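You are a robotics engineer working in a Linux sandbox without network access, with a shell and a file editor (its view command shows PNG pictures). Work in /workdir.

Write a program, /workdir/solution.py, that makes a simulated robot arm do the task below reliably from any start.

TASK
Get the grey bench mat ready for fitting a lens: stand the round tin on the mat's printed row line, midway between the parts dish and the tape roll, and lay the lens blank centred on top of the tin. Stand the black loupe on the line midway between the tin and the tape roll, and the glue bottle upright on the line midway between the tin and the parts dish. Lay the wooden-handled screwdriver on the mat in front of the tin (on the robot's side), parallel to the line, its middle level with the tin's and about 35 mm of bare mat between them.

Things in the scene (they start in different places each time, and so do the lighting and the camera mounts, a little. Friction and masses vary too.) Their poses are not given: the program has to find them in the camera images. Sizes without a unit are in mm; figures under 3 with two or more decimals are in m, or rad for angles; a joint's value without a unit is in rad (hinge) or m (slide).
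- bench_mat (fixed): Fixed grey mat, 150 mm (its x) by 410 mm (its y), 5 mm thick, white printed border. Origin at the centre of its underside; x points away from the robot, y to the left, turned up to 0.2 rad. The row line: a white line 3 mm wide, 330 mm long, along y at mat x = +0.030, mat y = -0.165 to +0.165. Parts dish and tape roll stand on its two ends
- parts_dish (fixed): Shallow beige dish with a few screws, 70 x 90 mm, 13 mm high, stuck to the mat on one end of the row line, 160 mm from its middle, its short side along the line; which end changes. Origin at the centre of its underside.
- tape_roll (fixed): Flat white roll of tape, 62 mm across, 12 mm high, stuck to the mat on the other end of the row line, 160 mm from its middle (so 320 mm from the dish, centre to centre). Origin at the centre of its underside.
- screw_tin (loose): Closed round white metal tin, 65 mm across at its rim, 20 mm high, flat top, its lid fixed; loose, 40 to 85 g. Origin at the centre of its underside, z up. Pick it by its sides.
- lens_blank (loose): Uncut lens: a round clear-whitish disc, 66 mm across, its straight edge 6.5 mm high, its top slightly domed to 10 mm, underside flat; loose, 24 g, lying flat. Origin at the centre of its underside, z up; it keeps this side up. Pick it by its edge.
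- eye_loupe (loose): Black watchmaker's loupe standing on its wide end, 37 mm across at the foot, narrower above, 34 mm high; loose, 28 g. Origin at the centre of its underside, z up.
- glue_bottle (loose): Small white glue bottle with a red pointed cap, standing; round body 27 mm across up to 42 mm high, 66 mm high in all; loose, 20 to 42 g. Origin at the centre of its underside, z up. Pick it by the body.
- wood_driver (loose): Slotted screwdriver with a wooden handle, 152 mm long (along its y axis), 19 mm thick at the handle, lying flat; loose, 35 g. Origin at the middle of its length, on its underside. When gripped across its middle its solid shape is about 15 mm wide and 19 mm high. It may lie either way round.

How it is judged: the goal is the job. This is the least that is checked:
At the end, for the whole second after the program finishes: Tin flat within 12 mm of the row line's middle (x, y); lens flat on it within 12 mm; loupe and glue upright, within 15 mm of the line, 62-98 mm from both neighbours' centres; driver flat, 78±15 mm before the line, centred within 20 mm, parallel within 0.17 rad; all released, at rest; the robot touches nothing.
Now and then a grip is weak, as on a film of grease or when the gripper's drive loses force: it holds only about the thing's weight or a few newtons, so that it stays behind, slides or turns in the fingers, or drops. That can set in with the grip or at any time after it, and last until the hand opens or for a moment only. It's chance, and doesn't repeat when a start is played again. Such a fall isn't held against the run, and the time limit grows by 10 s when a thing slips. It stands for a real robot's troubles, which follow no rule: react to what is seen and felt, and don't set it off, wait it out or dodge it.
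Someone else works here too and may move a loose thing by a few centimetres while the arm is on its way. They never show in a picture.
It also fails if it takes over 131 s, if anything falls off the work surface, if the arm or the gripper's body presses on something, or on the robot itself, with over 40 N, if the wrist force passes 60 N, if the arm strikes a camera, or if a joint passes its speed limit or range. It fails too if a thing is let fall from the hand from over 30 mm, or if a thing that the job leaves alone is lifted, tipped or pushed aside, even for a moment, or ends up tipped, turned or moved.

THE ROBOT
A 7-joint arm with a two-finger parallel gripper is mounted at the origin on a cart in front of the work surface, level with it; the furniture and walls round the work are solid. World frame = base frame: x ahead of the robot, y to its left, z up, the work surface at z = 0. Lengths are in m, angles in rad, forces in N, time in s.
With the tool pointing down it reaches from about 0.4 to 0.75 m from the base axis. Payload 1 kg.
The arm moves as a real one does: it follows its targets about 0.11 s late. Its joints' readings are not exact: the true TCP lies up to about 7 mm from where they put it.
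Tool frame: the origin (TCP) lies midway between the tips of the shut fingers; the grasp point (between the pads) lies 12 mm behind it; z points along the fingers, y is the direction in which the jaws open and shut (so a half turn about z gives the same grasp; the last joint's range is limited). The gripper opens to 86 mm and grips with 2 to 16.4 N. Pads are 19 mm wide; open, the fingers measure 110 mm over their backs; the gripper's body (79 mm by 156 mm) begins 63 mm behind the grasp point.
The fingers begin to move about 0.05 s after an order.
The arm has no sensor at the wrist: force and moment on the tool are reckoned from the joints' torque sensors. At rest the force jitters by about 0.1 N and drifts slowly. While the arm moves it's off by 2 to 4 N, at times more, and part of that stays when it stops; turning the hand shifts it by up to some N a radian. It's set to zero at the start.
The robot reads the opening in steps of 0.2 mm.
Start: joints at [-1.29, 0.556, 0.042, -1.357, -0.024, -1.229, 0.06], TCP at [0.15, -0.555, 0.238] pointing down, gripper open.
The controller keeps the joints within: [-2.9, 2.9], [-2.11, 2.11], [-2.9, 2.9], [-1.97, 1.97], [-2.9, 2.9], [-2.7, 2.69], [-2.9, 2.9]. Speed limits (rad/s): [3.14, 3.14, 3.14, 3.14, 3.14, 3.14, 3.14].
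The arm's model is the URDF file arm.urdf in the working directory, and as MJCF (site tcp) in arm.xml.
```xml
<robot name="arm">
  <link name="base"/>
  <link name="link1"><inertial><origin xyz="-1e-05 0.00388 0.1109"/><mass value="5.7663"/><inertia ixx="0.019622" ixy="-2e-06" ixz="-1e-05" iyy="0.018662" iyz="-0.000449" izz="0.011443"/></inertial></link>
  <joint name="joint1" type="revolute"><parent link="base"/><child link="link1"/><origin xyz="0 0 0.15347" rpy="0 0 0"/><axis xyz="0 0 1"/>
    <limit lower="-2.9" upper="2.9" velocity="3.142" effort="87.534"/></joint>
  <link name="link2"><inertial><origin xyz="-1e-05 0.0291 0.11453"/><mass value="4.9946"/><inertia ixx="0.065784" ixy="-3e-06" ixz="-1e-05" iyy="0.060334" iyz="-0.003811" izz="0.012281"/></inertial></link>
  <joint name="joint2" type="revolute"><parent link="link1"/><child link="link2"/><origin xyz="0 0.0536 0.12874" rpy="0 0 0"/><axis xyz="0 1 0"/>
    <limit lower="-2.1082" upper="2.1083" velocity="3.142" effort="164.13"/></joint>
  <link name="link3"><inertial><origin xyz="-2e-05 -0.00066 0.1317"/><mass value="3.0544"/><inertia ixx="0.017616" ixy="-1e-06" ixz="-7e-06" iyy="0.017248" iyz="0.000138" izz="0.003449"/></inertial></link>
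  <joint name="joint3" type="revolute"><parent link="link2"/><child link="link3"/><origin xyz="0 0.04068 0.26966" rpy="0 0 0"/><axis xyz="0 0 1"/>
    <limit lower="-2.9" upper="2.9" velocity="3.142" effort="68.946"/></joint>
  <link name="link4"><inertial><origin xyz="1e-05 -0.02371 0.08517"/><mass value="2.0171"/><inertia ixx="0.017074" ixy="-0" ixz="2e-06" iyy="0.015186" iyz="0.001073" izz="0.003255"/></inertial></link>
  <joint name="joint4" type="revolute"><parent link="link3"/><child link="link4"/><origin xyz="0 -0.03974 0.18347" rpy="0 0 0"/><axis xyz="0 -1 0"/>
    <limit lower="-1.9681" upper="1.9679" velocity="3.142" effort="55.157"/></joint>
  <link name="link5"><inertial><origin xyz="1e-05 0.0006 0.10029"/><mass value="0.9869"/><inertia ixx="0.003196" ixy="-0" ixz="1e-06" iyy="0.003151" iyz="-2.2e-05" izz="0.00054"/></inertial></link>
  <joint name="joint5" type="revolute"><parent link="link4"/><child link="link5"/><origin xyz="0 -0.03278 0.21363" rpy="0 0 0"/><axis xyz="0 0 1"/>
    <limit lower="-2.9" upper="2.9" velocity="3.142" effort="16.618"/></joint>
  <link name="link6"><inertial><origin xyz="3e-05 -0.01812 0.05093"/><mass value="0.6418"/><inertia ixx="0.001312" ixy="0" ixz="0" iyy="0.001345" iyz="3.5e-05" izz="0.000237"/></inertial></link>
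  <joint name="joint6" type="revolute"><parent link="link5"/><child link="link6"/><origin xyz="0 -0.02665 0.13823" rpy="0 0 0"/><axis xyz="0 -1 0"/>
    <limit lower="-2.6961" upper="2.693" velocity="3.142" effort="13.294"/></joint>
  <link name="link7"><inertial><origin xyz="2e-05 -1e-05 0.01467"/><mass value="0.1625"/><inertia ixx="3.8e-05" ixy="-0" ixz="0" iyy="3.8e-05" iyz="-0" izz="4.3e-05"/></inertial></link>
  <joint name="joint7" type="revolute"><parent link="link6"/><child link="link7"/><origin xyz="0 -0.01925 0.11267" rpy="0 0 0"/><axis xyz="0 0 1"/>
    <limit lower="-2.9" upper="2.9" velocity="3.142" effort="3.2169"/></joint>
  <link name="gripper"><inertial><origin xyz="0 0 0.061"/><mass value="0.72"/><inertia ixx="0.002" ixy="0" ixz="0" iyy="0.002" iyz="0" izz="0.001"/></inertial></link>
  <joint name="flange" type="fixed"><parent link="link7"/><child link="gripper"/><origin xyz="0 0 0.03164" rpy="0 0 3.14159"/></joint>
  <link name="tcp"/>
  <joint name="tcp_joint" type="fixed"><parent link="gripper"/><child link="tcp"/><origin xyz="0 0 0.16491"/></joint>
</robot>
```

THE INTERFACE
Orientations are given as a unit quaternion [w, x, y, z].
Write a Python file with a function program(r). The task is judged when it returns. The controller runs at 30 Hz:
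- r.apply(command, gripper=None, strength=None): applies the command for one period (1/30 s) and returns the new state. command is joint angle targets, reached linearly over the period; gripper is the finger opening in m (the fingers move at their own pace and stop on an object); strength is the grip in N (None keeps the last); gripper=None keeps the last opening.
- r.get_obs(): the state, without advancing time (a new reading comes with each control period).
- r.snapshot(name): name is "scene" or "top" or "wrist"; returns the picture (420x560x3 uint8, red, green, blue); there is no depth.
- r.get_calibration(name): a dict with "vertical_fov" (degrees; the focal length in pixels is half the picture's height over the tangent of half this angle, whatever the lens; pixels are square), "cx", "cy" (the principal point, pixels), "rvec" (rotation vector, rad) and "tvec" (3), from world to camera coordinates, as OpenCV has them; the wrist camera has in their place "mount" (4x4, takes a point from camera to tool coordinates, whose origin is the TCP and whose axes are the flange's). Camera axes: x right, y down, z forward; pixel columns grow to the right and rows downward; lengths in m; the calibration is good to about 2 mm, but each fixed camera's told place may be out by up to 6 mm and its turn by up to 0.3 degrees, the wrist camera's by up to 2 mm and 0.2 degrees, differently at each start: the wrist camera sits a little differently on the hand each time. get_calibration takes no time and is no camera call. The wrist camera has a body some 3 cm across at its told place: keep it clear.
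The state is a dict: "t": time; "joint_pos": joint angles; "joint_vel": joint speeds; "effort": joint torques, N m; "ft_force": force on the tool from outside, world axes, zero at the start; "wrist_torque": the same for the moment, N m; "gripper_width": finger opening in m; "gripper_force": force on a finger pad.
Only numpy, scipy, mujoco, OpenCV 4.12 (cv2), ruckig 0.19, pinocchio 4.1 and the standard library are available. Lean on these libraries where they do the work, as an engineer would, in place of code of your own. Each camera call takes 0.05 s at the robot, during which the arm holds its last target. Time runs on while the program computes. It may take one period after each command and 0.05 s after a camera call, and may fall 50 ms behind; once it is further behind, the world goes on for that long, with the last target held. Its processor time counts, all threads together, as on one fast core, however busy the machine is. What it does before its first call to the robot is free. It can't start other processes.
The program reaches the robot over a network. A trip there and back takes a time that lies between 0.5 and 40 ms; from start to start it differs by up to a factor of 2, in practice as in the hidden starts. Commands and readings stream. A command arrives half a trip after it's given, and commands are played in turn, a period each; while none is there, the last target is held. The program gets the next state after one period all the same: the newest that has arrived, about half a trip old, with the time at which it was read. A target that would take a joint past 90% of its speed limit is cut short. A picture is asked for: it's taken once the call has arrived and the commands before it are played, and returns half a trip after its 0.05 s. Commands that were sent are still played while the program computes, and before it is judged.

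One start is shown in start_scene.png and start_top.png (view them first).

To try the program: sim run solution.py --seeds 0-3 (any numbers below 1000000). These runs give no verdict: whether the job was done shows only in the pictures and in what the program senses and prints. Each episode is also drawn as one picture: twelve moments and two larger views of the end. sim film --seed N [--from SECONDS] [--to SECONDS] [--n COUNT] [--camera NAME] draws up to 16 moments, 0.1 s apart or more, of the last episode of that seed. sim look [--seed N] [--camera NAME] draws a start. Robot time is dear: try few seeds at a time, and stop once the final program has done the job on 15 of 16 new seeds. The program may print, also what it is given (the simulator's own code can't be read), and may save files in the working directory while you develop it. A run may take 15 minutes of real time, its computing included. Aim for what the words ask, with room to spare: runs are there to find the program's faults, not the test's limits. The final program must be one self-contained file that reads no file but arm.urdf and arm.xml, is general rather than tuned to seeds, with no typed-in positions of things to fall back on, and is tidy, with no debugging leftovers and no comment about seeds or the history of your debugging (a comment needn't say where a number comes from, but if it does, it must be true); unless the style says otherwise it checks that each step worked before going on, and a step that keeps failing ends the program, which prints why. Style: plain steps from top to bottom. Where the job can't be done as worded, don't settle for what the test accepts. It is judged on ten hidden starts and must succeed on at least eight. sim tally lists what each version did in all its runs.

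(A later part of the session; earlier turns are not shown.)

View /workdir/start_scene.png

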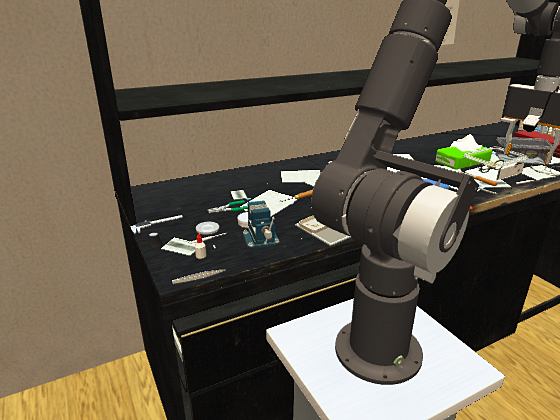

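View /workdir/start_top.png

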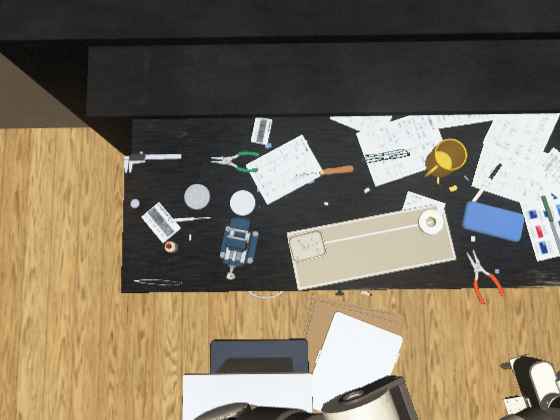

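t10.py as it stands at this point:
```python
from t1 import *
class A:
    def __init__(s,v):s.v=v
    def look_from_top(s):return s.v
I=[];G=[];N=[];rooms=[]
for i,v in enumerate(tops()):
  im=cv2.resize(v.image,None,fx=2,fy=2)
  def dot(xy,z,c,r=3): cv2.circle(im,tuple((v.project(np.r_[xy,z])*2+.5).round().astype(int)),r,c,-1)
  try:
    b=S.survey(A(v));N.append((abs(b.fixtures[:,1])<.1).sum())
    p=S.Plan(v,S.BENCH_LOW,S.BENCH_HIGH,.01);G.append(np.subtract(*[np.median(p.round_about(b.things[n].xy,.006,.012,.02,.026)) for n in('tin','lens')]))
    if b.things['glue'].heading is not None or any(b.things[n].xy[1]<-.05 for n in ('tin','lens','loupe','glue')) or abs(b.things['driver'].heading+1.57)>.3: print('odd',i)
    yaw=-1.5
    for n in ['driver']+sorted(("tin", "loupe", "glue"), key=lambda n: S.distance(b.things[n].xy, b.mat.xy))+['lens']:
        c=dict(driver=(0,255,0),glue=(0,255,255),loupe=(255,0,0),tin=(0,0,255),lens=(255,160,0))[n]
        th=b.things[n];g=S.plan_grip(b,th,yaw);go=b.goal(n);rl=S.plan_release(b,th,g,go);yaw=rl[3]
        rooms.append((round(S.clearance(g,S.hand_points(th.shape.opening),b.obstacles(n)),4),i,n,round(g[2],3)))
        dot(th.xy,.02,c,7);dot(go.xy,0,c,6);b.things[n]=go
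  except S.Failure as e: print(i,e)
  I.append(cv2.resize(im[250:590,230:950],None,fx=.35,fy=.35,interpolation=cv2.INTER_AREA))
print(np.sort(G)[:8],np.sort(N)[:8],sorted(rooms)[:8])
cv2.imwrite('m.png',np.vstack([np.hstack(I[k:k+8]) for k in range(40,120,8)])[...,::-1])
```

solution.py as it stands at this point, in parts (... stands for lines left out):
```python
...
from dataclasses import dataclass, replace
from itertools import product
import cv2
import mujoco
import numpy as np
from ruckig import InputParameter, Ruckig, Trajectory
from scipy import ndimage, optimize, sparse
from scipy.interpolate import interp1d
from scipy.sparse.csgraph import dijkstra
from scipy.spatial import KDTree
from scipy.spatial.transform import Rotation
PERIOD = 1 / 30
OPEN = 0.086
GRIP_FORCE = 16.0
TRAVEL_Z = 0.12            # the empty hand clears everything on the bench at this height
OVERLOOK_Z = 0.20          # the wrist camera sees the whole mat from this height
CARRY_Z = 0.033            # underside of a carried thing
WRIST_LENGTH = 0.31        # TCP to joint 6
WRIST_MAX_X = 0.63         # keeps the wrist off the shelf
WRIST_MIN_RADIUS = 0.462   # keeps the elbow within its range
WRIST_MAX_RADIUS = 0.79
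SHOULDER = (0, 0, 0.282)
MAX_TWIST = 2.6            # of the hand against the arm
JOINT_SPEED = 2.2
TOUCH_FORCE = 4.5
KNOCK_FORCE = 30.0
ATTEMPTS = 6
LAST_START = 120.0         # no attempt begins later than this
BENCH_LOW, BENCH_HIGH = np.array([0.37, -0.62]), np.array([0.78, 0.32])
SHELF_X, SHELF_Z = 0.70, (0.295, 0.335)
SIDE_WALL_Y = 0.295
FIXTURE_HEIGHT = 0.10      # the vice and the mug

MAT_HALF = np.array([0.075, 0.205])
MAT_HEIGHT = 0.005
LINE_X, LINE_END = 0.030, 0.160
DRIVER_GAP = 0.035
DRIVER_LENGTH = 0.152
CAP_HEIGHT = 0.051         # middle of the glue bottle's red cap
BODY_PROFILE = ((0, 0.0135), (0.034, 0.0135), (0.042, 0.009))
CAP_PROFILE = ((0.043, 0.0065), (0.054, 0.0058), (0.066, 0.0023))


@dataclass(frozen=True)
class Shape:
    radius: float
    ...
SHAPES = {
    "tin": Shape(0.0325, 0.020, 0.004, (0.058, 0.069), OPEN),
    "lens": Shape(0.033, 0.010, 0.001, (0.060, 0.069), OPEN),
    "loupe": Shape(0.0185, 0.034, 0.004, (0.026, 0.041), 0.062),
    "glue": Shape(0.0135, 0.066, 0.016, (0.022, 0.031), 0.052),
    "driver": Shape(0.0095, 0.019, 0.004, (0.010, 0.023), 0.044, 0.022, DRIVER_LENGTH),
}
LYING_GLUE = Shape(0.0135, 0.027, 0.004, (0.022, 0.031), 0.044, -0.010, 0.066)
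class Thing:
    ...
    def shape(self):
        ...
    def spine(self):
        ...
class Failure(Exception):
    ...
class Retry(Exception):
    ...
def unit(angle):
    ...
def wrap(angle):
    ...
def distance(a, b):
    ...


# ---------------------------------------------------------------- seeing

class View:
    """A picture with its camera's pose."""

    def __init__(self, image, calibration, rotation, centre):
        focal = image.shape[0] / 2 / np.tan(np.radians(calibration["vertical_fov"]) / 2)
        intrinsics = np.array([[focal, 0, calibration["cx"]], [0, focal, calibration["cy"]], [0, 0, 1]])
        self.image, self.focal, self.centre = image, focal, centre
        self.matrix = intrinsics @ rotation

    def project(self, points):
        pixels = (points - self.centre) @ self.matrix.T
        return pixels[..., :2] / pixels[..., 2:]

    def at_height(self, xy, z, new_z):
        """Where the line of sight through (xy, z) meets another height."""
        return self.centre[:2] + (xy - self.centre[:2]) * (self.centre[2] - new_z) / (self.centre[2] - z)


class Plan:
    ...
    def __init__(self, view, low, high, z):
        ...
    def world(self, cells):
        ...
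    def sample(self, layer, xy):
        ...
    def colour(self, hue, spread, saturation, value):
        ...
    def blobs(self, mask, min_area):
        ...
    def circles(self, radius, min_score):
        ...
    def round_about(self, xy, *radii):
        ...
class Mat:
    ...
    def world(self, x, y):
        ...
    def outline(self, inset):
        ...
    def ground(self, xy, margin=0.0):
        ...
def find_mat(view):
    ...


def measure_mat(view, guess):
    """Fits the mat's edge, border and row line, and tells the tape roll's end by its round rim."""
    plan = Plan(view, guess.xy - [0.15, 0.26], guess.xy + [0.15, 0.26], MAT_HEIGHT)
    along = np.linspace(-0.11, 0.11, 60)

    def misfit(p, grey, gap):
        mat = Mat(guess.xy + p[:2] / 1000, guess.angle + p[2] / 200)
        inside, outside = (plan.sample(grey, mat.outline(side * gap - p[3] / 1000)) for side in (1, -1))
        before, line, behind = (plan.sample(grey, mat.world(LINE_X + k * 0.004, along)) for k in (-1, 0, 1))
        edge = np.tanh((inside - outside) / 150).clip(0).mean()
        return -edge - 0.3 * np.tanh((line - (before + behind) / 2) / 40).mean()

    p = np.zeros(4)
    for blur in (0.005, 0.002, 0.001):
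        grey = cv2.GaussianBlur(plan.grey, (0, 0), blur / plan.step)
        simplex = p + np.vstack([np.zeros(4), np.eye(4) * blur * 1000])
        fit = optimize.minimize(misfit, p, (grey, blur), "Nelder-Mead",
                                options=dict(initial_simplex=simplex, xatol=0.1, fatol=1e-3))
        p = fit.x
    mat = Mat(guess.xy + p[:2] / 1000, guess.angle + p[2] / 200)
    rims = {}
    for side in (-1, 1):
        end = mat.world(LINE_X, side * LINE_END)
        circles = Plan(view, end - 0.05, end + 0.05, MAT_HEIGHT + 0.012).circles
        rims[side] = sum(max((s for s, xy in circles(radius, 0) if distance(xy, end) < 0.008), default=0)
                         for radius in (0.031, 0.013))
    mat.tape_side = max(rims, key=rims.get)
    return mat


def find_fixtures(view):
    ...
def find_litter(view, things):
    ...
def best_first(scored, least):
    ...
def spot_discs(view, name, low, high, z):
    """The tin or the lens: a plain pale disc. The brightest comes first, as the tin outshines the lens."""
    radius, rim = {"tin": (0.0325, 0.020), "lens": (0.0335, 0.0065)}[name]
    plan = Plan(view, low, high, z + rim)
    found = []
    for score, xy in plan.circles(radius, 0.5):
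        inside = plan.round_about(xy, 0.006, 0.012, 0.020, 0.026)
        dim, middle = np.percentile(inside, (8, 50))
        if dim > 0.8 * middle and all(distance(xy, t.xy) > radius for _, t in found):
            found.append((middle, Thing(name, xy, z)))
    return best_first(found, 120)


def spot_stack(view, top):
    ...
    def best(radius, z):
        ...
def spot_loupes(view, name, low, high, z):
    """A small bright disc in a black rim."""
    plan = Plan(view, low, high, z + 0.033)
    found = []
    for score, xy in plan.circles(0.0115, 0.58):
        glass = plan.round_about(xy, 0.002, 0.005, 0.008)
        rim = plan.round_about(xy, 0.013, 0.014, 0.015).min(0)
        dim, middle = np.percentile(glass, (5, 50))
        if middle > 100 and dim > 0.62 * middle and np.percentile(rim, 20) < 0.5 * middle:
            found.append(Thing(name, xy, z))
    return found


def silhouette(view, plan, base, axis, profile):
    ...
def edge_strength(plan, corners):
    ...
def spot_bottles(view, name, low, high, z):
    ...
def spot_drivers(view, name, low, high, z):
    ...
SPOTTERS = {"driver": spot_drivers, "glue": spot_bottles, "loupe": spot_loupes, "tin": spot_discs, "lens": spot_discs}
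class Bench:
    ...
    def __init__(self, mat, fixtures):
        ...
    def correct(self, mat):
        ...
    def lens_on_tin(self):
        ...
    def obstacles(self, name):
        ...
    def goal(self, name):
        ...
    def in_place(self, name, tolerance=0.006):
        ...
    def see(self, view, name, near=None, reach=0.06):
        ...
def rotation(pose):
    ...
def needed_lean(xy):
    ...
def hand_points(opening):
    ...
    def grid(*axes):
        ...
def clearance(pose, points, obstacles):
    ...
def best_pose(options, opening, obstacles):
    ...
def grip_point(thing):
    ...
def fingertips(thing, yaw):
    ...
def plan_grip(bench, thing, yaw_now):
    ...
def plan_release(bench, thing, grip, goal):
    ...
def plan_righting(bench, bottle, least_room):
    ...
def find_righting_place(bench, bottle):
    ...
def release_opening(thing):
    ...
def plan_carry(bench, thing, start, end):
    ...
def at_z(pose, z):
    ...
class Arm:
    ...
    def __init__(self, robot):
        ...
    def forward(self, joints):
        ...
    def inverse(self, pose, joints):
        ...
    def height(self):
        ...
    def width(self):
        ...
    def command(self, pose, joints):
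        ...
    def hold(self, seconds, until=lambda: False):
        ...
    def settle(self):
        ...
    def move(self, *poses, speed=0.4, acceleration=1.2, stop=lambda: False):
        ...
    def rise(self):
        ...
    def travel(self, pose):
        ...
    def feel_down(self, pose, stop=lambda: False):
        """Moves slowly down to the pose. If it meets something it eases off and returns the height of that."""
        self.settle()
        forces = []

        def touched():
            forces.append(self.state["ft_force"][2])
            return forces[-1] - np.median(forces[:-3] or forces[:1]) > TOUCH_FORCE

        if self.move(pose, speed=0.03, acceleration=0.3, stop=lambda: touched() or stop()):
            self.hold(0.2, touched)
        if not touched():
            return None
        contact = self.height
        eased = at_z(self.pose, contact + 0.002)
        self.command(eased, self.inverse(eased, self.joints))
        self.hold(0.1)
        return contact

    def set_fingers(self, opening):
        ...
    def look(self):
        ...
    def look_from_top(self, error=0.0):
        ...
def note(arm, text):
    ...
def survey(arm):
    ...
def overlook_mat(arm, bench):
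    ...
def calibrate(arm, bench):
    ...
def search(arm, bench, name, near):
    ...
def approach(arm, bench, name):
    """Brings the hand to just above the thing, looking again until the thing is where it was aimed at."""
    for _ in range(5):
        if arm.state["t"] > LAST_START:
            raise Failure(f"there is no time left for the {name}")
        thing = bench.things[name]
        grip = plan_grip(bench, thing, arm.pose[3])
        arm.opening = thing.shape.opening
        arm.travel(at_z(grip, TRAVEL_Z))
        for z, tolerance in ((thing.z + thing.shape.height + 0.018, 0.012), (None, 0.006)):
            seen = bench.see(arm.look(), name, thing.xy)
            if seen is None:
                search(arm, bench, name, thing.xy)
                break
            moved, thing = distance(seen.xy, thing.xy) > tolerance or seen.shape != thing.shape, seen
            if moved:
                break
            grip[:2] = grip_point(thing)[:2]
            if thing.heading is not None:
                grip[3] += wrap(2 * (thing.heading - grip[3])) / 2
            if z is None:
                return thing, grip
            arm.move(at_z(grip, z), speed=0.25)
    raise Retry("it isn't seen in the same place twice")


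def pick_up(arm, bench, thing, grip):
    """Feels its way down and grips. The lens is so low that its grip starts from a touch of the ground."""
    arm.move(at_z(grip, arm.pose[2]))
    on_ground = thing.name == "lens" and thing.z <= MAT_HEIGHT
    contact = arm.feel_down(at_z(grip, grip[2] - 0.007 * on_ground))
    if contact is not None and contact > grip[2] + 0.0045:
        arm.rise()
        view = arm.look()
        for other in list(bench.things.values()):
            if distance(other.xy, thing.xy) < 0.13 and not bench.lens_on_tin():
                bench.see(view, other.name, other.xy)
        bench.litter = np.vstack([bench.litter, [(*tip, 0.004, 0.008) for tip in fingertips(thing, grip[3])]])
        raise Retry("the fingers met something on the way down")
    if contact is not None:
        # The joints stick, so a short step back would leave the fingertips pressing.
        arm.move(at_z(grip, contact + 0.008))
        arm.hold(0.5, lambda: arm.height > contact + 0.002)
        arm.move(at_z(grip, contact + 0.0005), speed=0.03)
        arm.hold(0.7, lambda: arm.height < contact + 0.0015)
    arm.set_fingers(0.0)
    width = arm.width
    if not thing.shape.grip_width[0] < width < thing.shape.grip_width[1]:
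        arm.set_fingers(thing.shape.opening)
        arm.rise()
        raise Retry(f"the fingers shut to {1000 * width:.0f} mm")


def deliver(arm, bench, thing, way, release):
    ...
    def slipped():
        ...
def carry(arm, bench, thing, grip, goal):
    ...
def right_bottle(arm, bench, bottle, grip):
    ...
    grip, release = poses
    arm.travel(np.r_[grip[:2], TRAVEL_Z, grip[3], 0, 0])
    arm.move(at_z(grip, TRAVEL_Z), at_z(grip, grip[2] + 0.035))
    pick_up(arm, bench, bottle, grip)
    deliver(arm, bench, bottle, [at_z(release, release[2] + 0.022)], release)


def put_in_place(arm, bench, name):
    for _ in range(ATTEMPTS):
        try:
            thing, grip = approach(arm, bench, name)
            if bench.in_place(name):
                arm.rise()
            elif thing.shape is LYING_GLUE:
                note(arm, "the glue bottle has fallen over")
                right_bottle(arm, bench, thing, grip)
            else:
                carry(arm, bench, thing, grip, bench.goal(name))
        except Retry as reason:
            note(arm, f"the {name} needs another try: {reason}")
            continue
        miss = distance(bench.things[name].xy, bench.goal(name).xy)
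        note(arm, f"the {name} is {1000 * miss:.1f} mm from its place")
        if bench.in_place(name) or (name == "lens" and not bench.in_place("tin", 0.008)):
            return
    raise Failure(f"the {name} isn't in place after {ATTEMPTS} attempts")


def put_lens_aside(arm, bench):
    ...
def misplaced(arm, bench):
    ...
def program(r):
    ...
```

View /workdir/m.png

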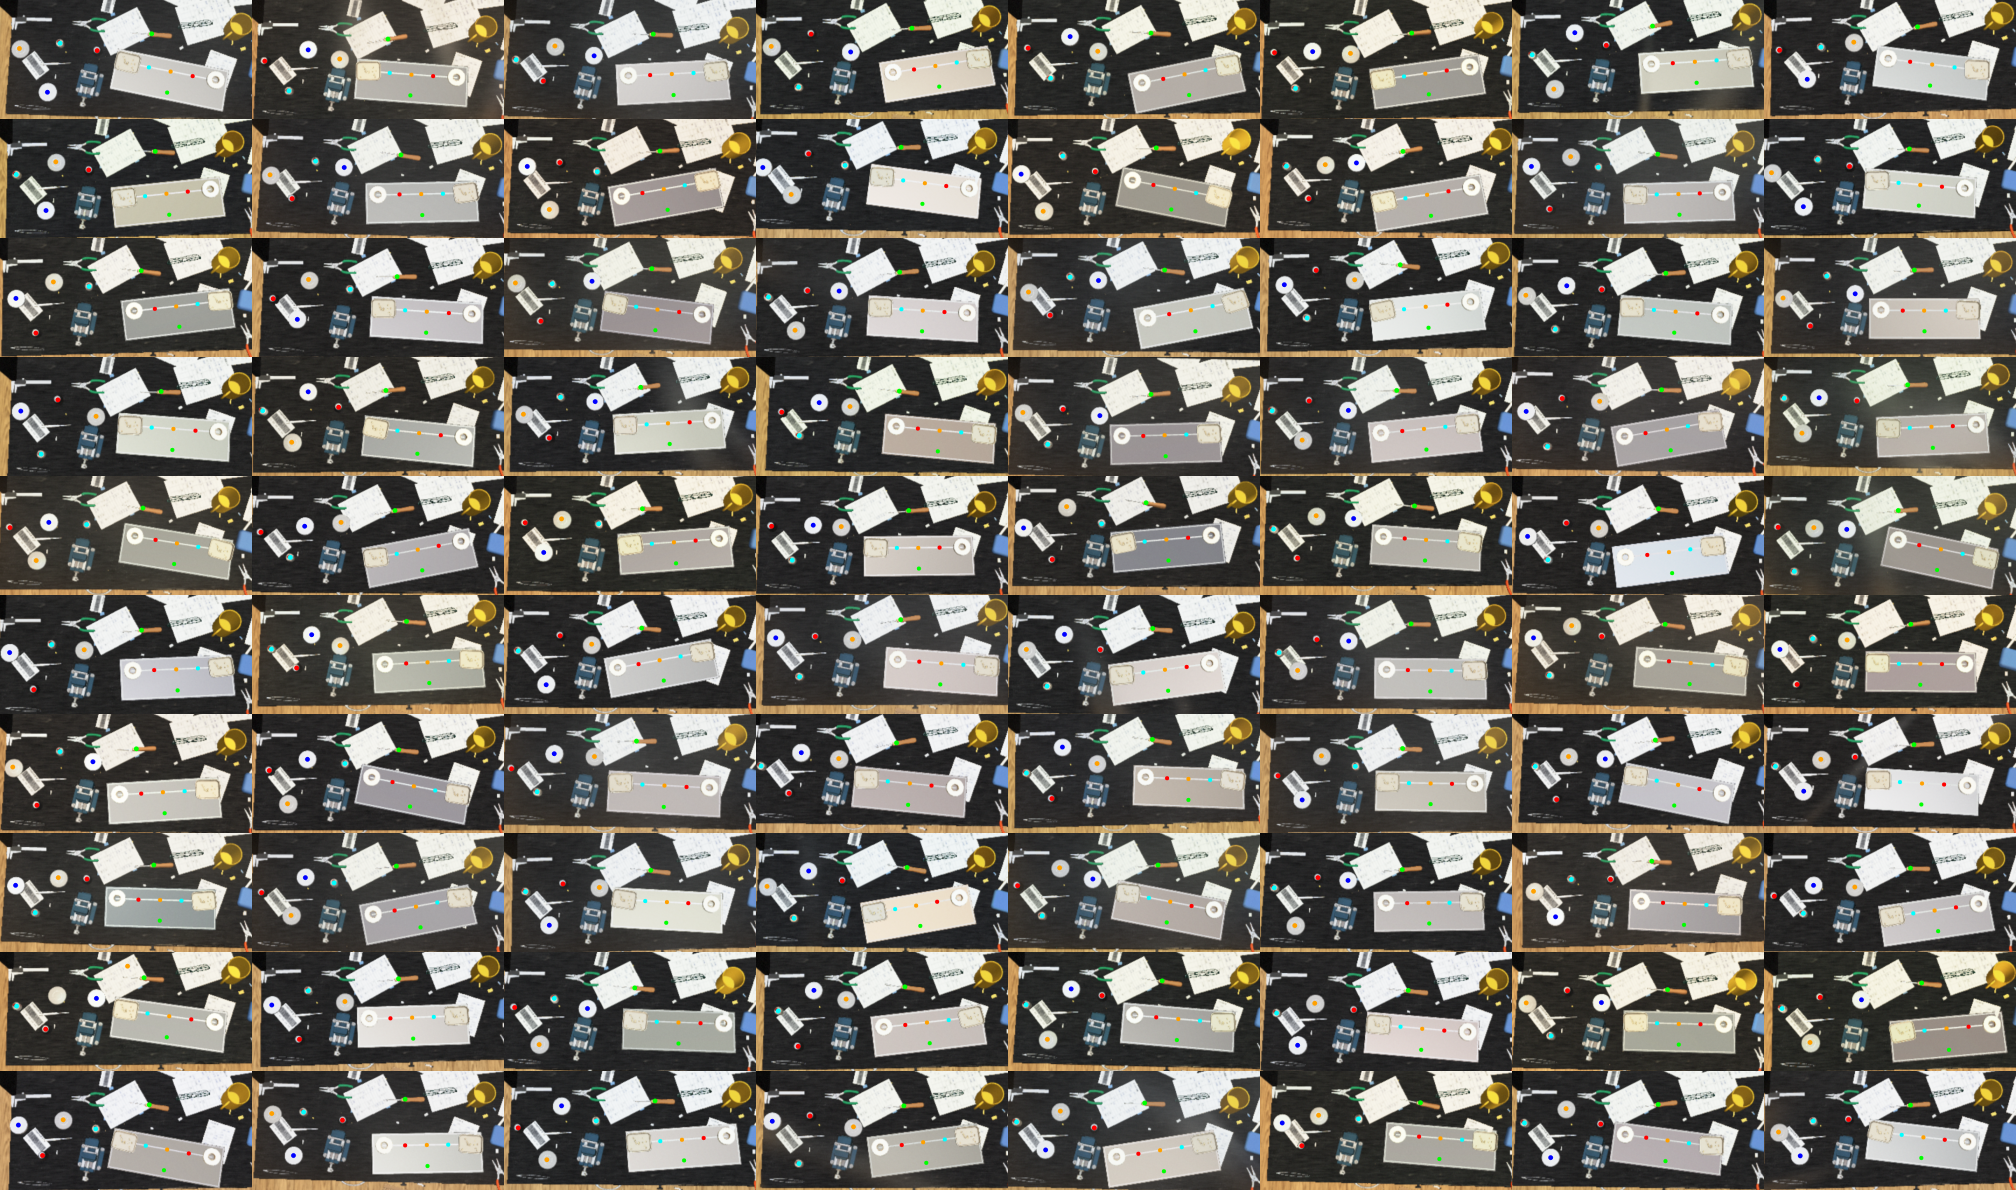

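```bash
cd /workdir; python3 - <<'E'
s=open('solution.py').read()
def rep(a,b):
    global s
    assert s.count(a)==1,(s.count(a),a)
    s=s.replace(a,b)
def cut(a,b,new):
    global s
    i=s.index(a);j=s.index(b,i);s=s[:i]+new+s[j:]
rep('''The brightest comes first, as the tin outshines the lens."""''','''Bright ones with a whole rim come first: the tin outshines the lens."""''')
rep("found.append((middle, Thing(name, xy, z)))","found.append((middle - 400 * max(0.7 - score, 0), Thing(name, xy, z)))")
cut("    def project(self","    def at_height","")
rep("calibration, rotation, centre):","calibration, turn, centre):");rep("intrinsics @ rotation","intrinsics @ turn")
rep("Fits the mat's edge, border and row line","Fits the mat's edge and row line")
rep("    def misfit(p, grey, gap):\n",'    def misfit(p, grey, gap):\n        """p: shift in x and y (mm), turn (0.005 rad), growth of the outline (mm)."""\n')
rep("for score, xy in plan.circles(0.0115, 0.58)","for _, xy in plan.circles(0.0115, 0.58)")
cut("        forces = []\n\n        def touched","        contact = self.height",'''        forces, felt = [], False

        def finished():
            nonlocal felt
            forces.append(self.state["ft_force"][2])
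            felt = forces[-1] - np.median(forces[:-3] or forces[:1]) > TOUCH_FORCE
            return felt or stop()

        if self.move(pose, speed=0.03, acceleration=0.3, stop=finished):
            self.hold(0.2, finished)
        if not felt:
            return None
''')
rep('''def put_in_place(arm, bench, name):
''','''def put_in_place(arm, bench, name):
    """Tries until the thing is seen in its place. The lens is left if the tin turns out to have been moved."""
''')
rep('''        view = arm.look()
        for other in list''','''        # A neighbour may have been moved: look again, and keep the fingertips off these spots.
        view = arm.look()
        for other in list''')
rep('''        for z, tolerance in ((thing.z''','''        # One look from the travel height, then one from just above the thing.
        for z, tolerance in ((thing.z''')
rep("BODY_PROFILE = ((0, 0.0135), (0.034, 0.0135), (0.042, 0.009))","BODY_PROFILE = ((0, 0.0135), (0.034, 0.0135), (0.042, 0.009))  # (height, radius)")
open('solution.py','w').write(s)
E
sed -i 's/^np.set_printoptions.*/&\nS.View.project=lambda s,p:(lambda x:x[...,:2]\/x[...,2:])((p-s.centre)@s.matrix.T)/' t1.py ld.py; python3 t10.py; sed -n 322,690p solution.py; awk 'length>120' solution.py; python3 -m pyflakes solution.py
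```

```text
[21.5323 21.7406 22.0699 22.57   22.5785 22.6358 22.701  23.0292] [36 37 37 37 37 37 38 38] [(np.float64(0.0074), 109, 'loupe', np.float64(0.004)), (np.float64(0.0087), 41, 'lens', np.float64(0.001)), (np.float64(0.0101), 18, 'tin', np.float64(0.004)), (np.float64(0.0108), 106, 'tin', np.float64(0.004)), (np.float64(0.0112), 112, 'glue', np.float64(0.016)), (np.float64(0.0114), 79, 'driver', np.float64(0.004)), (np.float64(0.0114), 94, 'driver', np.float64(0.004)), (np.float64(0.0114), 116, 'loupe', np.float64(0.004))]
    found = []
    for _, xy in plan.circles(0.0115, 0.58):
        glass = plan.round_about(xy, 0.002, 0.005, 0.008)
        rim = plan.round_about(xy, 0.013, 0.014, 0.015).min(0)
        dim, middle = np.percentile(glass, (5, 50))
        if middle > 100 and dim > 0.62 * middle and np.percentile(rim, 20) < 0.5 * middle:
            found.append(Thing(name, xy, z))
    return found


def silhouette(view, plan, base, axis, profile):
    """Outline on the plan of a turned shape, given as (distance along the axis, radius) pairs."""
    ring = unit(np.arange(16) * np.pi / 8).T @ np.linalg.svd(axis[None])[2][1:]
    points = np.vstack([base + along * axis + radius * ring for along, radius in profile])
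    return cv2.convexHull(view.at_height(points[:, :2], points[:, 2:], plan.z).astype(np.float32))[:, 0]


def edge_strength(plan, corners):
    """The share of a polygon that lies on edges of the picture."""
    sides = np.roll(corners, -1, 0) - corners
    lengths = np.linalg.norm(sides, axis=1)
    across = plan.step * sides[:, ::-1] * [1, -1] / lengths[:, None]
    points = corners + sides * np.array([0.2, 0.5, 0.8])[:, None, None]
    levels = plan.sample(plan.grey, points + across * np.arange(-3, 4)[:, None, None, None])
    contrast = np.abs(levels[2:] - levels[:-2]).max(0)
    return np.average(np.minimum(contrast / 22, 1).mean(0), weights=lengths)


def spot_bottles(view, name, low, high, z):
    """A small red patch; its shape and the body's outline tell whether the bottle stands, leans or lies."""
    plan = Plan(view, low, high, z + CAP_HEIGHT)
    # Each posture: the axis, the height of the base's centre, a head start in score, the heading.
    postures = [(np.array([0, 0, 1.0]), z, 0.10, None)]
    postures += [(np.r_[0.2 * unit(a), 0.98], z + 0.002, 0.02, None) for a in np.arange(8) * np.pi / 4]
    postures += [(np.r_[unit(a), 0], z + LYING_GLUE.radius, 0, a) for a in np.arange(-np.pi, np.pi, 0.08)]
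    found = []
    for points in plan.blobs(plan.colour(359, 13, 75, 55), 50e-6):
        if np.ptp(points, axis=0).max() > 0.032:
            continue
        cap, spread, options = points.mean(0), np.cov(points.T), []
        for axis, base_z, head_start, heading in postures:
            cap_z = base_z + CAP_HEIGHT * axis[2]
            base = np.r_[view.at_height(cap, plan.z, cap_z), cap_z] - CAP_HEIGHT * axis
            behind_shoulder = 0.009 * max(axis @ (base - view.centre) / distance(base, view.centre), 0)
            profile = np.array(CAP_PROFILE)
            profile[0, 0] += behind_shoulder
            m = cv2.moments(1000 * silhouette(view, plan, base, axis, profile))
            base[:2] += cap - np.array([m["m10"], m["m01"]]) / m["m00"] / 1000
            expected = np.array([[m["mu20"], m["mu11"]], [m["mu11"], m["mu02"]]]) / m["m00"] / 1000 ** 2
            unlike = np.linalg.norm(expected - spread) / np.linalg.norm(spread)
            edges = edge_strength(plan, silhouette(view, plan, base, axis, BODY_PROFILE))
            middle = base[:2] + SHAPES[name].height / 2 * axis[:2]
            options.append((edges - 0.25 * unlike + head_start, Thing(name, middle, z, heading)))
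        found.append(max(options, key=lambda option: option[0]))
    return best_first(found, 0.45)


def spot_drivers(view, name, low, high, z):
    """A brown patch of the handle's size; the shaft is at the end that has the yellow ferrule."""
    plan = Plan(view, low, high, z + SHAPES[name].radius)
    yellow = (plan.rgb[..., 1].astype(np.float32) - plan.rgb[..., 2])
    found = []
    for points in [p for saturation in (75, 95, 115) for p in plan.blobs(plan.colour(25, 11, saturation, 60), 700e-6)]:
        centre = points.mean(0)
        axes = np.linalg.svd(points - centre, full_matrices=False)[2]
        local = (points - centre) @ axes.T
        length, width = np.ptp(local, axis=0)
        if not (0.068 < length < 0.095 and 0.013 < width < 0.026):
            continue
        ends = [(centre + local[:, 0].min() * axes[0], -axes[0]), (centre + local[:, 0].max() * axes[0], axes[0])]
        beyond = np.linspace(0.002, 0.007, 6)[:, None]
        brass = [plan.sample(yellow, end + beyond * outward).mean() for end, outward in ends]
        butt, outward = ends[np.argmin(brass)]
        driver = Thing(name, butt - outward * DRIVER_LENGTH / 2, z, np.arctan2(outward[1], outward[0]))
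        found.append((np.ptp(brass), driver))
    return best_first(found, 10)[:1]


SPOTTERS = {"driver": spot_drivers, "glue": spot_bottles, "loupe": spot_loupes, "tin": spot_discs, "lens": spot_discs}


class Bench:
    """What is known of the mat, the fixtures and the loose things."""

    def __init__(self, mat, fixtures):
        self.mat, self.fixtures, self.things = mat, fixtures, {}
        self.litter = np.zeros((0, 4))
        self.top_error = np.zeros(3)

    def correct(self, mat):
        """Takes the wrist camera's measure of the mat, and with it the top camera's error."""
        shift = mat.xy - self.mat.xy
        self.mat = mat
        self.top_error[:2] -= shift
        self.fixtures[:, :2] += shift
        self.litter[:, :2] += shift
        for thing in self.things.values():
            thing.xy = thing.xy + shift

    def lens_on_tin(self):
        return "lens" in self.things and self.things["lens"].z > 2 * MAT_HEIGHT

    def obstacles(self, name):
        """Upright cylinders (x, y, radius, height) for everything but the named thing."""
        side = self.mat.tape_side
        cylinders = [(*self.mat.world(LINE_X, side * LINE_END), 0.031, 0.017)]
        cylinders += [(*self.mat.world(LINE_X + x, y - side * LINE_END), 0.022, 0.018)
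                      for x in (-0.017, 0.017) for y in (-0.027, 0, 0.027)]
        for thing in self.things.values():
            if thing.name == name or (self.lens_on_tin() and {name, thing.name} == {"tin", "lens"}):
                continue
            cylinders += [(*xy, thing.shape.radius, thing.z + thing.shape.height) for xy in thing.spine()]
        return np.vstack([self.fixtures, cylinders])

    def goal(self, name):
        mat = self.mat
        if name == "lens":
            tin = self.things["tin"]
            return Thing(name, tin.xy, tin.z + tin.shape.height)
        if name == "driver":
            before = SHAPES["tin"].radius + DRIVER_GAP + SHAPES["driver"].radius
            return Thing(name, mat.world(LINE_X - before, 0), MAT_HEIGHT, mat.angle + np.pi / 2)
        along = {"tin": 0, "loupe": 0.5, "glue": -0.5}[name] * mat.tape_side * LINE_END
        return Thing(name, mat.world(LINE_X, along), MAT_HEIGHT)

    def in_place(self, name, tolerance=0.006):
        thing, goal = self.things[name], self.goal(name)
        if goal.heading is None:
            turned = thing.heading is not None
        else:
            turned = abs(np.sin(thing.heading - goal.heading)) > 0.07
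        return not turned and distance(thing.xy, goal.xy) < tolerance and abs(thing.z - goal.z) < 0.003

    def see(self, view, name, near=None, reach=0.06):
        """Finds the thing in the view, near a place or anywhere; notes and returns it, or returns None."""
        margin = reach + (0.10 if name == "driver" else 0.04)
        low, high = (BENCH_LOW, BENCH_HIGH) if near is None else (near - margin, near + margin)
        z = 0.0 if near is None else self.mat.ground(near)
        others = self.obstacles(name)
        found = [thing for thing in SPOTTERS[name](view, name, low, high, z)
                 if np.all(distance(others[:, :2], thing.xy) > others[:, 2] + 0.3 * thing.shape.radius)]
        if name == "lens" and near is not None and distance(self.things["tin"].xy, near) < reach + 0.03:
            top, tin = self.goal("lens"), self.things["tin"]
            tin_xy, lens_xy = spot_stack(view, top)
            if tin_xy is not None and distance(tin_xy, tin.xy) > 0.008:
                tin.xy = tin_xy
            if lens_xy is not None and distance(lens_xy, tin.xy) < tin.shape.radius:
                found = [Thing(name, lens_xy, top.z)]
        if near is not None:
            found = sorted((t for t in found if distance(t.xy, near) < reach), key=lambda t: distance(t.xy, near))
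        if not found:
            return None
        thing = found[0]
        if thing.z == z:
            thing.z = self.mat.ground(thing.xy)
            thing.xy = view.at_height(thing.xy, z + thing.shape.height, thing.z + thing.shape.height)
        self.things[name] = thing
        return thing


# ---------------------------------------------------------------- planning

def rotation(pose):
    lean = Rotation.from_rotvec([-pose[5], pose[4], 0])
    return (lean * Rotation.from_euler("ZX", [pose[3], np.pi])).as_matrix()


def needed_lean(xy):
    """The least lean that keeps the wrist off the shelf and within the elbow's range."""
    radius = np.linalg.norm(xy)
    outwards = max(WRIST_MIN_RADIUS - radius, 0) * xy / radius
    return (outwards - [max(xy[0] - WRIST_MAX_X, 0), 0]) / WRIST_LENGTH


def hand_points(opening):
    """Points on the fingers, the gripper's body, the camera and the wrist, in tool coordinates."""
    def grid(*axes):
        return np.stack(np.meshgrid(*axes), -1).reshape(-1, 3)

    fingers = np.outer([-1, 1], [opening / 2, opening / 2 + 0.012]).ravel()
    wrist = [(*0.045 * unit(a), -z) for a in np.arange(8) * np.pi / 4 for z in (0.2, 0.25, 0.3, 0.35)]
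    return np.vstack([grid([-0.01, 0.01], fingers, [0, -0.025, -0.05]),
                      grid([-0.04, 0, 0.04], np.linspace(-0.078, 0.078, 9), [-0.075, -0.15]),
                      grid([0.06, 0.10], [-0.02, 0.02], [-0.125, -0.165]), wrist])


def clearance(pose, points, obstacles):
    """The hand's least distance from the obstacles, the furniture and the arm's own limits."""
    turn = rotation(pose)
    x, y, z = (pose[:3] + points @ turn.T).T
    near = obstacles[distance(obstacles[:, :2], pose[:2]) < 0.3]
    aside = np.hypot(x[:, None] - near[:, 0], y[:, None] - near[:, 1]) - near[:, 2]
    things = np.maximum(aside, z[:, None] - near[:, 3]).min(initial=1)
    rise = TRAVEL_Z - pose[2]
    shelf = np.max([SHELF_X - x, SHELF_Z[0] - z - rise, z - SHELF_Z[1]], 0).min()
    wall = np.maximum(SHELF_X - x, SIDE_WALL_Y - y).min()
    stretch = distance(pose[:3] - WRIST_LENGTH * turn[:, 2], SHOULDER)
    in_reach = WRIST_MIN_RADIUS - 0.003 < stretch < WRIST_MAX_RADIUS
    in_reach &= abs(pose[3] - np.arctan2(pose[1], pose[0])) < MAX_TWIST
    return min(things, shelf, wall) if in_reach else -1.0


def best_pose(options, opening, obstacles):
    """Of the (pose, cost) options, the cheapest that leaves the hand room."""
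    points = hand_points(opening)
    pose, room, least = None, -1.0, np.inf
    for option, cost in sorted(options, key=lambda o: o[1]):
        if cost >= least:
            break
        gap = clearance(option, points, obstacles)
        cost += 300 * max(0.018 - gap, 0) + 2000 * max(0.002 - gap, 0)
        if cost < least:
            pose, room, least = option, gap, cost
    if room < -0.004:
        raise Failure(f"there is no room for the hand at {pose[:2].round(3)}")
    return pose


def grip_point(thing):
    along = 0 if thing.heading is None else thing.shape.grip_along * unit(thing.heading)
    return np.append(thing.xy + along, thing.z + thing.shape.grip_z)


def fingertips(thing, yaw):
    """Where the open fingers come down beside the thing."""
    return grip_point(thing)[:2] + np.outer([-1, 1], (thing.shape.opening / 2 + 0.004) * unit(yaw + np.pi / 2))


def plan_grip(bench, thing, yaw_now):
    """A grip with the fingertips level and over bare ground; it may pitch or sit higher to miss an obstacle."""
    point, opening = grip_point(thing), thing.shape.opening
    lean = needed_lean(point[:2])
    yaws = np.arange(-3.2, 3.2, 0.16) if thing.heading is None else thing.heading + np.pi * np.arange(-2, 3)
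    options = []
    for yaw in yaws:
        dip = abs(lean @ unit(yaw + np.pi / 2)) * opening / 2
        cost = 0.25 * abs(yaw - yaw_now) + 500 * dip
        if point[2] < 0.012:
            tips = fingertips(thing, yaw)
            cost += 60 * (0.022 - distance(tips[:, None], bench.litter[:, :2]).min(initial=0.022))
            cost += 3 * any(bench.mat.ground(tip, 0.012) > thing.z for tip in tips)
        for pitch, higher in product((0, -0.15, 0.15), (0, min(0.007, 0.3 * thing.shape.height))):
            pose = np.r_[point + [0, 0, max(dip - 0.003, higher)], yaw, lean + pitch * unit(yaw)]
            options.append((pose, cost + 4 * abs(pitch) + 4 * (higher > 0)))
    return best_pose(options, opening, bench.obstacles(thing.name))


def plan_release(bench, thing, grip, goal):
    """The pose that puts the held thing at its goal, with the hand pitched as it was at the grip."""
    pitch = grip[4:] @ unit(grip[3])
    if goal.heading is None:
        turns = np.arange(-3.2, 3.2, 0.16)
    else:
        half_turns = np.arange(-2, 3) if thing.name == "driver" else np.array([-2, 0, 2])
        turns = wrap(goal.heading - thing.heading) + np.pi * half_turns
    options = []
    for turn in turns:
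        laid = goal if goal.heading is None else replace(goal, heading=thing.heading + turn)
        yaw = grip[3] + turn
        options.append((np.r_[grip_point(laid), yaw, pitch * unit(yaw)], 0.25 * abs(turn)))
    obstacles = bench.obstacles(thing.name)
    return best_pose(options, release_opening(thing), obstacles[obstacles[:, 3] > goal.z + 0.002])


def plan_righting(bench, bottle, least_room):
    """Grip and release that stand a fallen bottle up where it lies, or None if there is no room.

    The hand leans 45 degrees over the cap to grip, and 45 degrees the other way to release.
    """
    axis, shape = unit(bottle.heading), bottle.shape
    obstacles, points = bench.obstacles("glue"), hand_points(shape.opening)
    tips = np.append(grip_point(bottle)[:2] - 0.0085 * axis, bottle.z)
    for yaw in sorted(bottle.heading + np.pi * np.arange(-2, 3), key=abs):
        grip = np.r_[tips + [0, 0, 0.011], yaw, np.pi / 4 * axis]
        release = np.r_[tips + [0, 0, 0.015], yaw, -np.pi / 4 * axis]
        if all(clearance(pose, points, obstacles) > least_room for pose in (grip, release)):
            return grip, release
    return None


def find_righting_place(bench, bottle):
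    """The nearest clear and level place where the fallen bottle, laid across the arm, can be stood up."""
    clutter = np.vstack([bench.obstacles("glue"), bench.litter])
    places = np.mgrid[BENCH_LOW[0] + 0.08:WRIST_MAX_X:0.02, BENCH_LOW[1] + 0.1:BENCH_HIGH[1] - 0.08:0.02]
    for xy in sorted(places.reshape(2, -1).T, key=lambda xy: distance(xy, bottle.xy)):
        across = np.arctan2(xy[1], xy[0]) + np.array([-1.57, 1.57, -1.2, 1.2, -1.9, 1.9])
        for heading in sorted(across, key=lambda h: abs(wrap(h - bottle.heading))):
            laid = Thing("glue", xy, bench.mat.ground(xy), heading)
            around = xy + 0.045 * unit(np.arange(8) * np.pi / 4).T
            if ((distance(laid.spine()[:, None], clutter[:, :2]) - clutter[:, 2]).min() > 0.03
                    and all(bench.mat.ground(p) == laid.z for p in around) and plan_righting(bench, laid, 0.014)):
                return laid
    raise Failure("there is no room to stand the glue bottle up")


def release_opening(thing):
    return 2 * thing.shape.radius + 0.016


def plan_carry(bench, thing, start, end):
    """Poses along a level route that keeps away from what is tall and, less so, from what is low."""
    step = 0.01
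    grid = np.stack(np.mgrid[BENCH_LOW[0]:BENCH_HIGH[0]:step, BENCH_LOW[1]:BENCH_HIGH[1]:step], -1)
    nodes = grid.reshape(-1, 2)
    obstacles = bench.obstacles(thing.name)
    gaps = distance(nodes[:, None], obstacles[:, :2]) - obstacles[:, 2] - thing.shape.radius
    tall = obstacles[:, 3] > CARRY_Z - 0.005
    room = gaps[:, tall].min(1, initial=1) - 0.014
    outside = np.max([nodes[:, 0] - WRIST_MAX_X, WRIST_MIN_RADIUS + 0.05 - distance(nodes, 0),
                      BENCH_LOW[0] + 0.06 - nodes[:, 0], nodes[:, 1] - BENCH_HIGH[1] + 0.06], 0)
    cost = (1 + (np.maximum(0.03 - room, 0) / 0.007) ** 3 + 300 * np.maximum(outside, 0)
            + 2 * (gaps[:, ~tall].min(1) < 0.005))
    a, b = KDTree(nodes).query_pairs(2.3 * step, output_type="ndarray").T
    graph = sparse.coo_matrix((distance(nodes[a], nodes[b]) * (cost[a] + cost[b]), (a, b)), (len(nodes),) * 2)
    first, last = (distance(nodes, pose[:2]).argmin() for pose in (start, end))
    following = dijkstra(graph, directed=False, indices=last, return_predecessors=True)[1]
    route = [first]
    while route[-1] != last:
        route.append(following[route[-1]])
    route = route[1:-1]
    free = np.clip(room[route], 0.002, 0.02)
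    share = (np.cumsum(free) - free / 2) / max(free.sum(), 1e-9)
    poses = start + share[:, None] * (end - start)
    poses[:, :2] = nodes[route]
    return [*poses, end]


def at_z(pose, z):
    return np.r_[pose[:2], z, pose[3:]]


# ---------------------------------------------------------------- moving

class Arm:
    """Moves the hand through poses and reports what it feels."""

    def __init__(self, robot):
        self.model = mujoco.MjModel.from_xml_path("arm.xml")
        self.data = mujoco.MjData(self.model)
        self.robot = robot
        self.state = robot.get_obs()
        self.joints = self.state["joint_pos"].copy()
        self.height_error, self.camera_error = 0.0, np.zeros(3)
        point, turn = self.forward(self.joints)
        self.pose = np.r_[point, np.arctan2(turn[1, 0], turn[0, 0]), 0, 0]
        self.home = self.pose.copy()
        self.opening = OPEN

    def forward(self, joints):
        self.data.qpos[:] = joints
        mujoco.mj_kinematics(self.model, self.data)
        return self.data.site_xpos[0] - [0, 0, self.height_error], self.data.site_xmat[0].reshape(3, 3).copy()

    def inverse(self, pose, joints):
        """Joint angles for a pose, with joint 3 left as it is."""
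        joints, free, goal, jacobian = joints.copy(), [0, 1, 3, 4, 5, 6], rotation(pose), np.zeros((6, 7))
        for _ in range(20):
            point, turn = self.forward(joints)
            error = np.r_[pose[:3] - point, cv2.Rodrigues(goal @ turn.T)[0].ravel()]
            if np.abs(error).max() < 5e-5 and np.all(np.abs(joints) < self.model.jnt_range[:, 1] - 0.005):
                return joints
            mujoco.mj_comPos(self.model, self.data)
            mujoco.mj_jacSite(self.model, self.data, jacobian[:3], jacobian[3:], 0)
            joints[free] += np.linalg.solve(jacobian[:, free], error)
        raise Failure(f"the arm can't reach {pose.round(3)}")

    @property
    def height(self):
        return self.forward(self.state["joint_pos"])[0][2]
```

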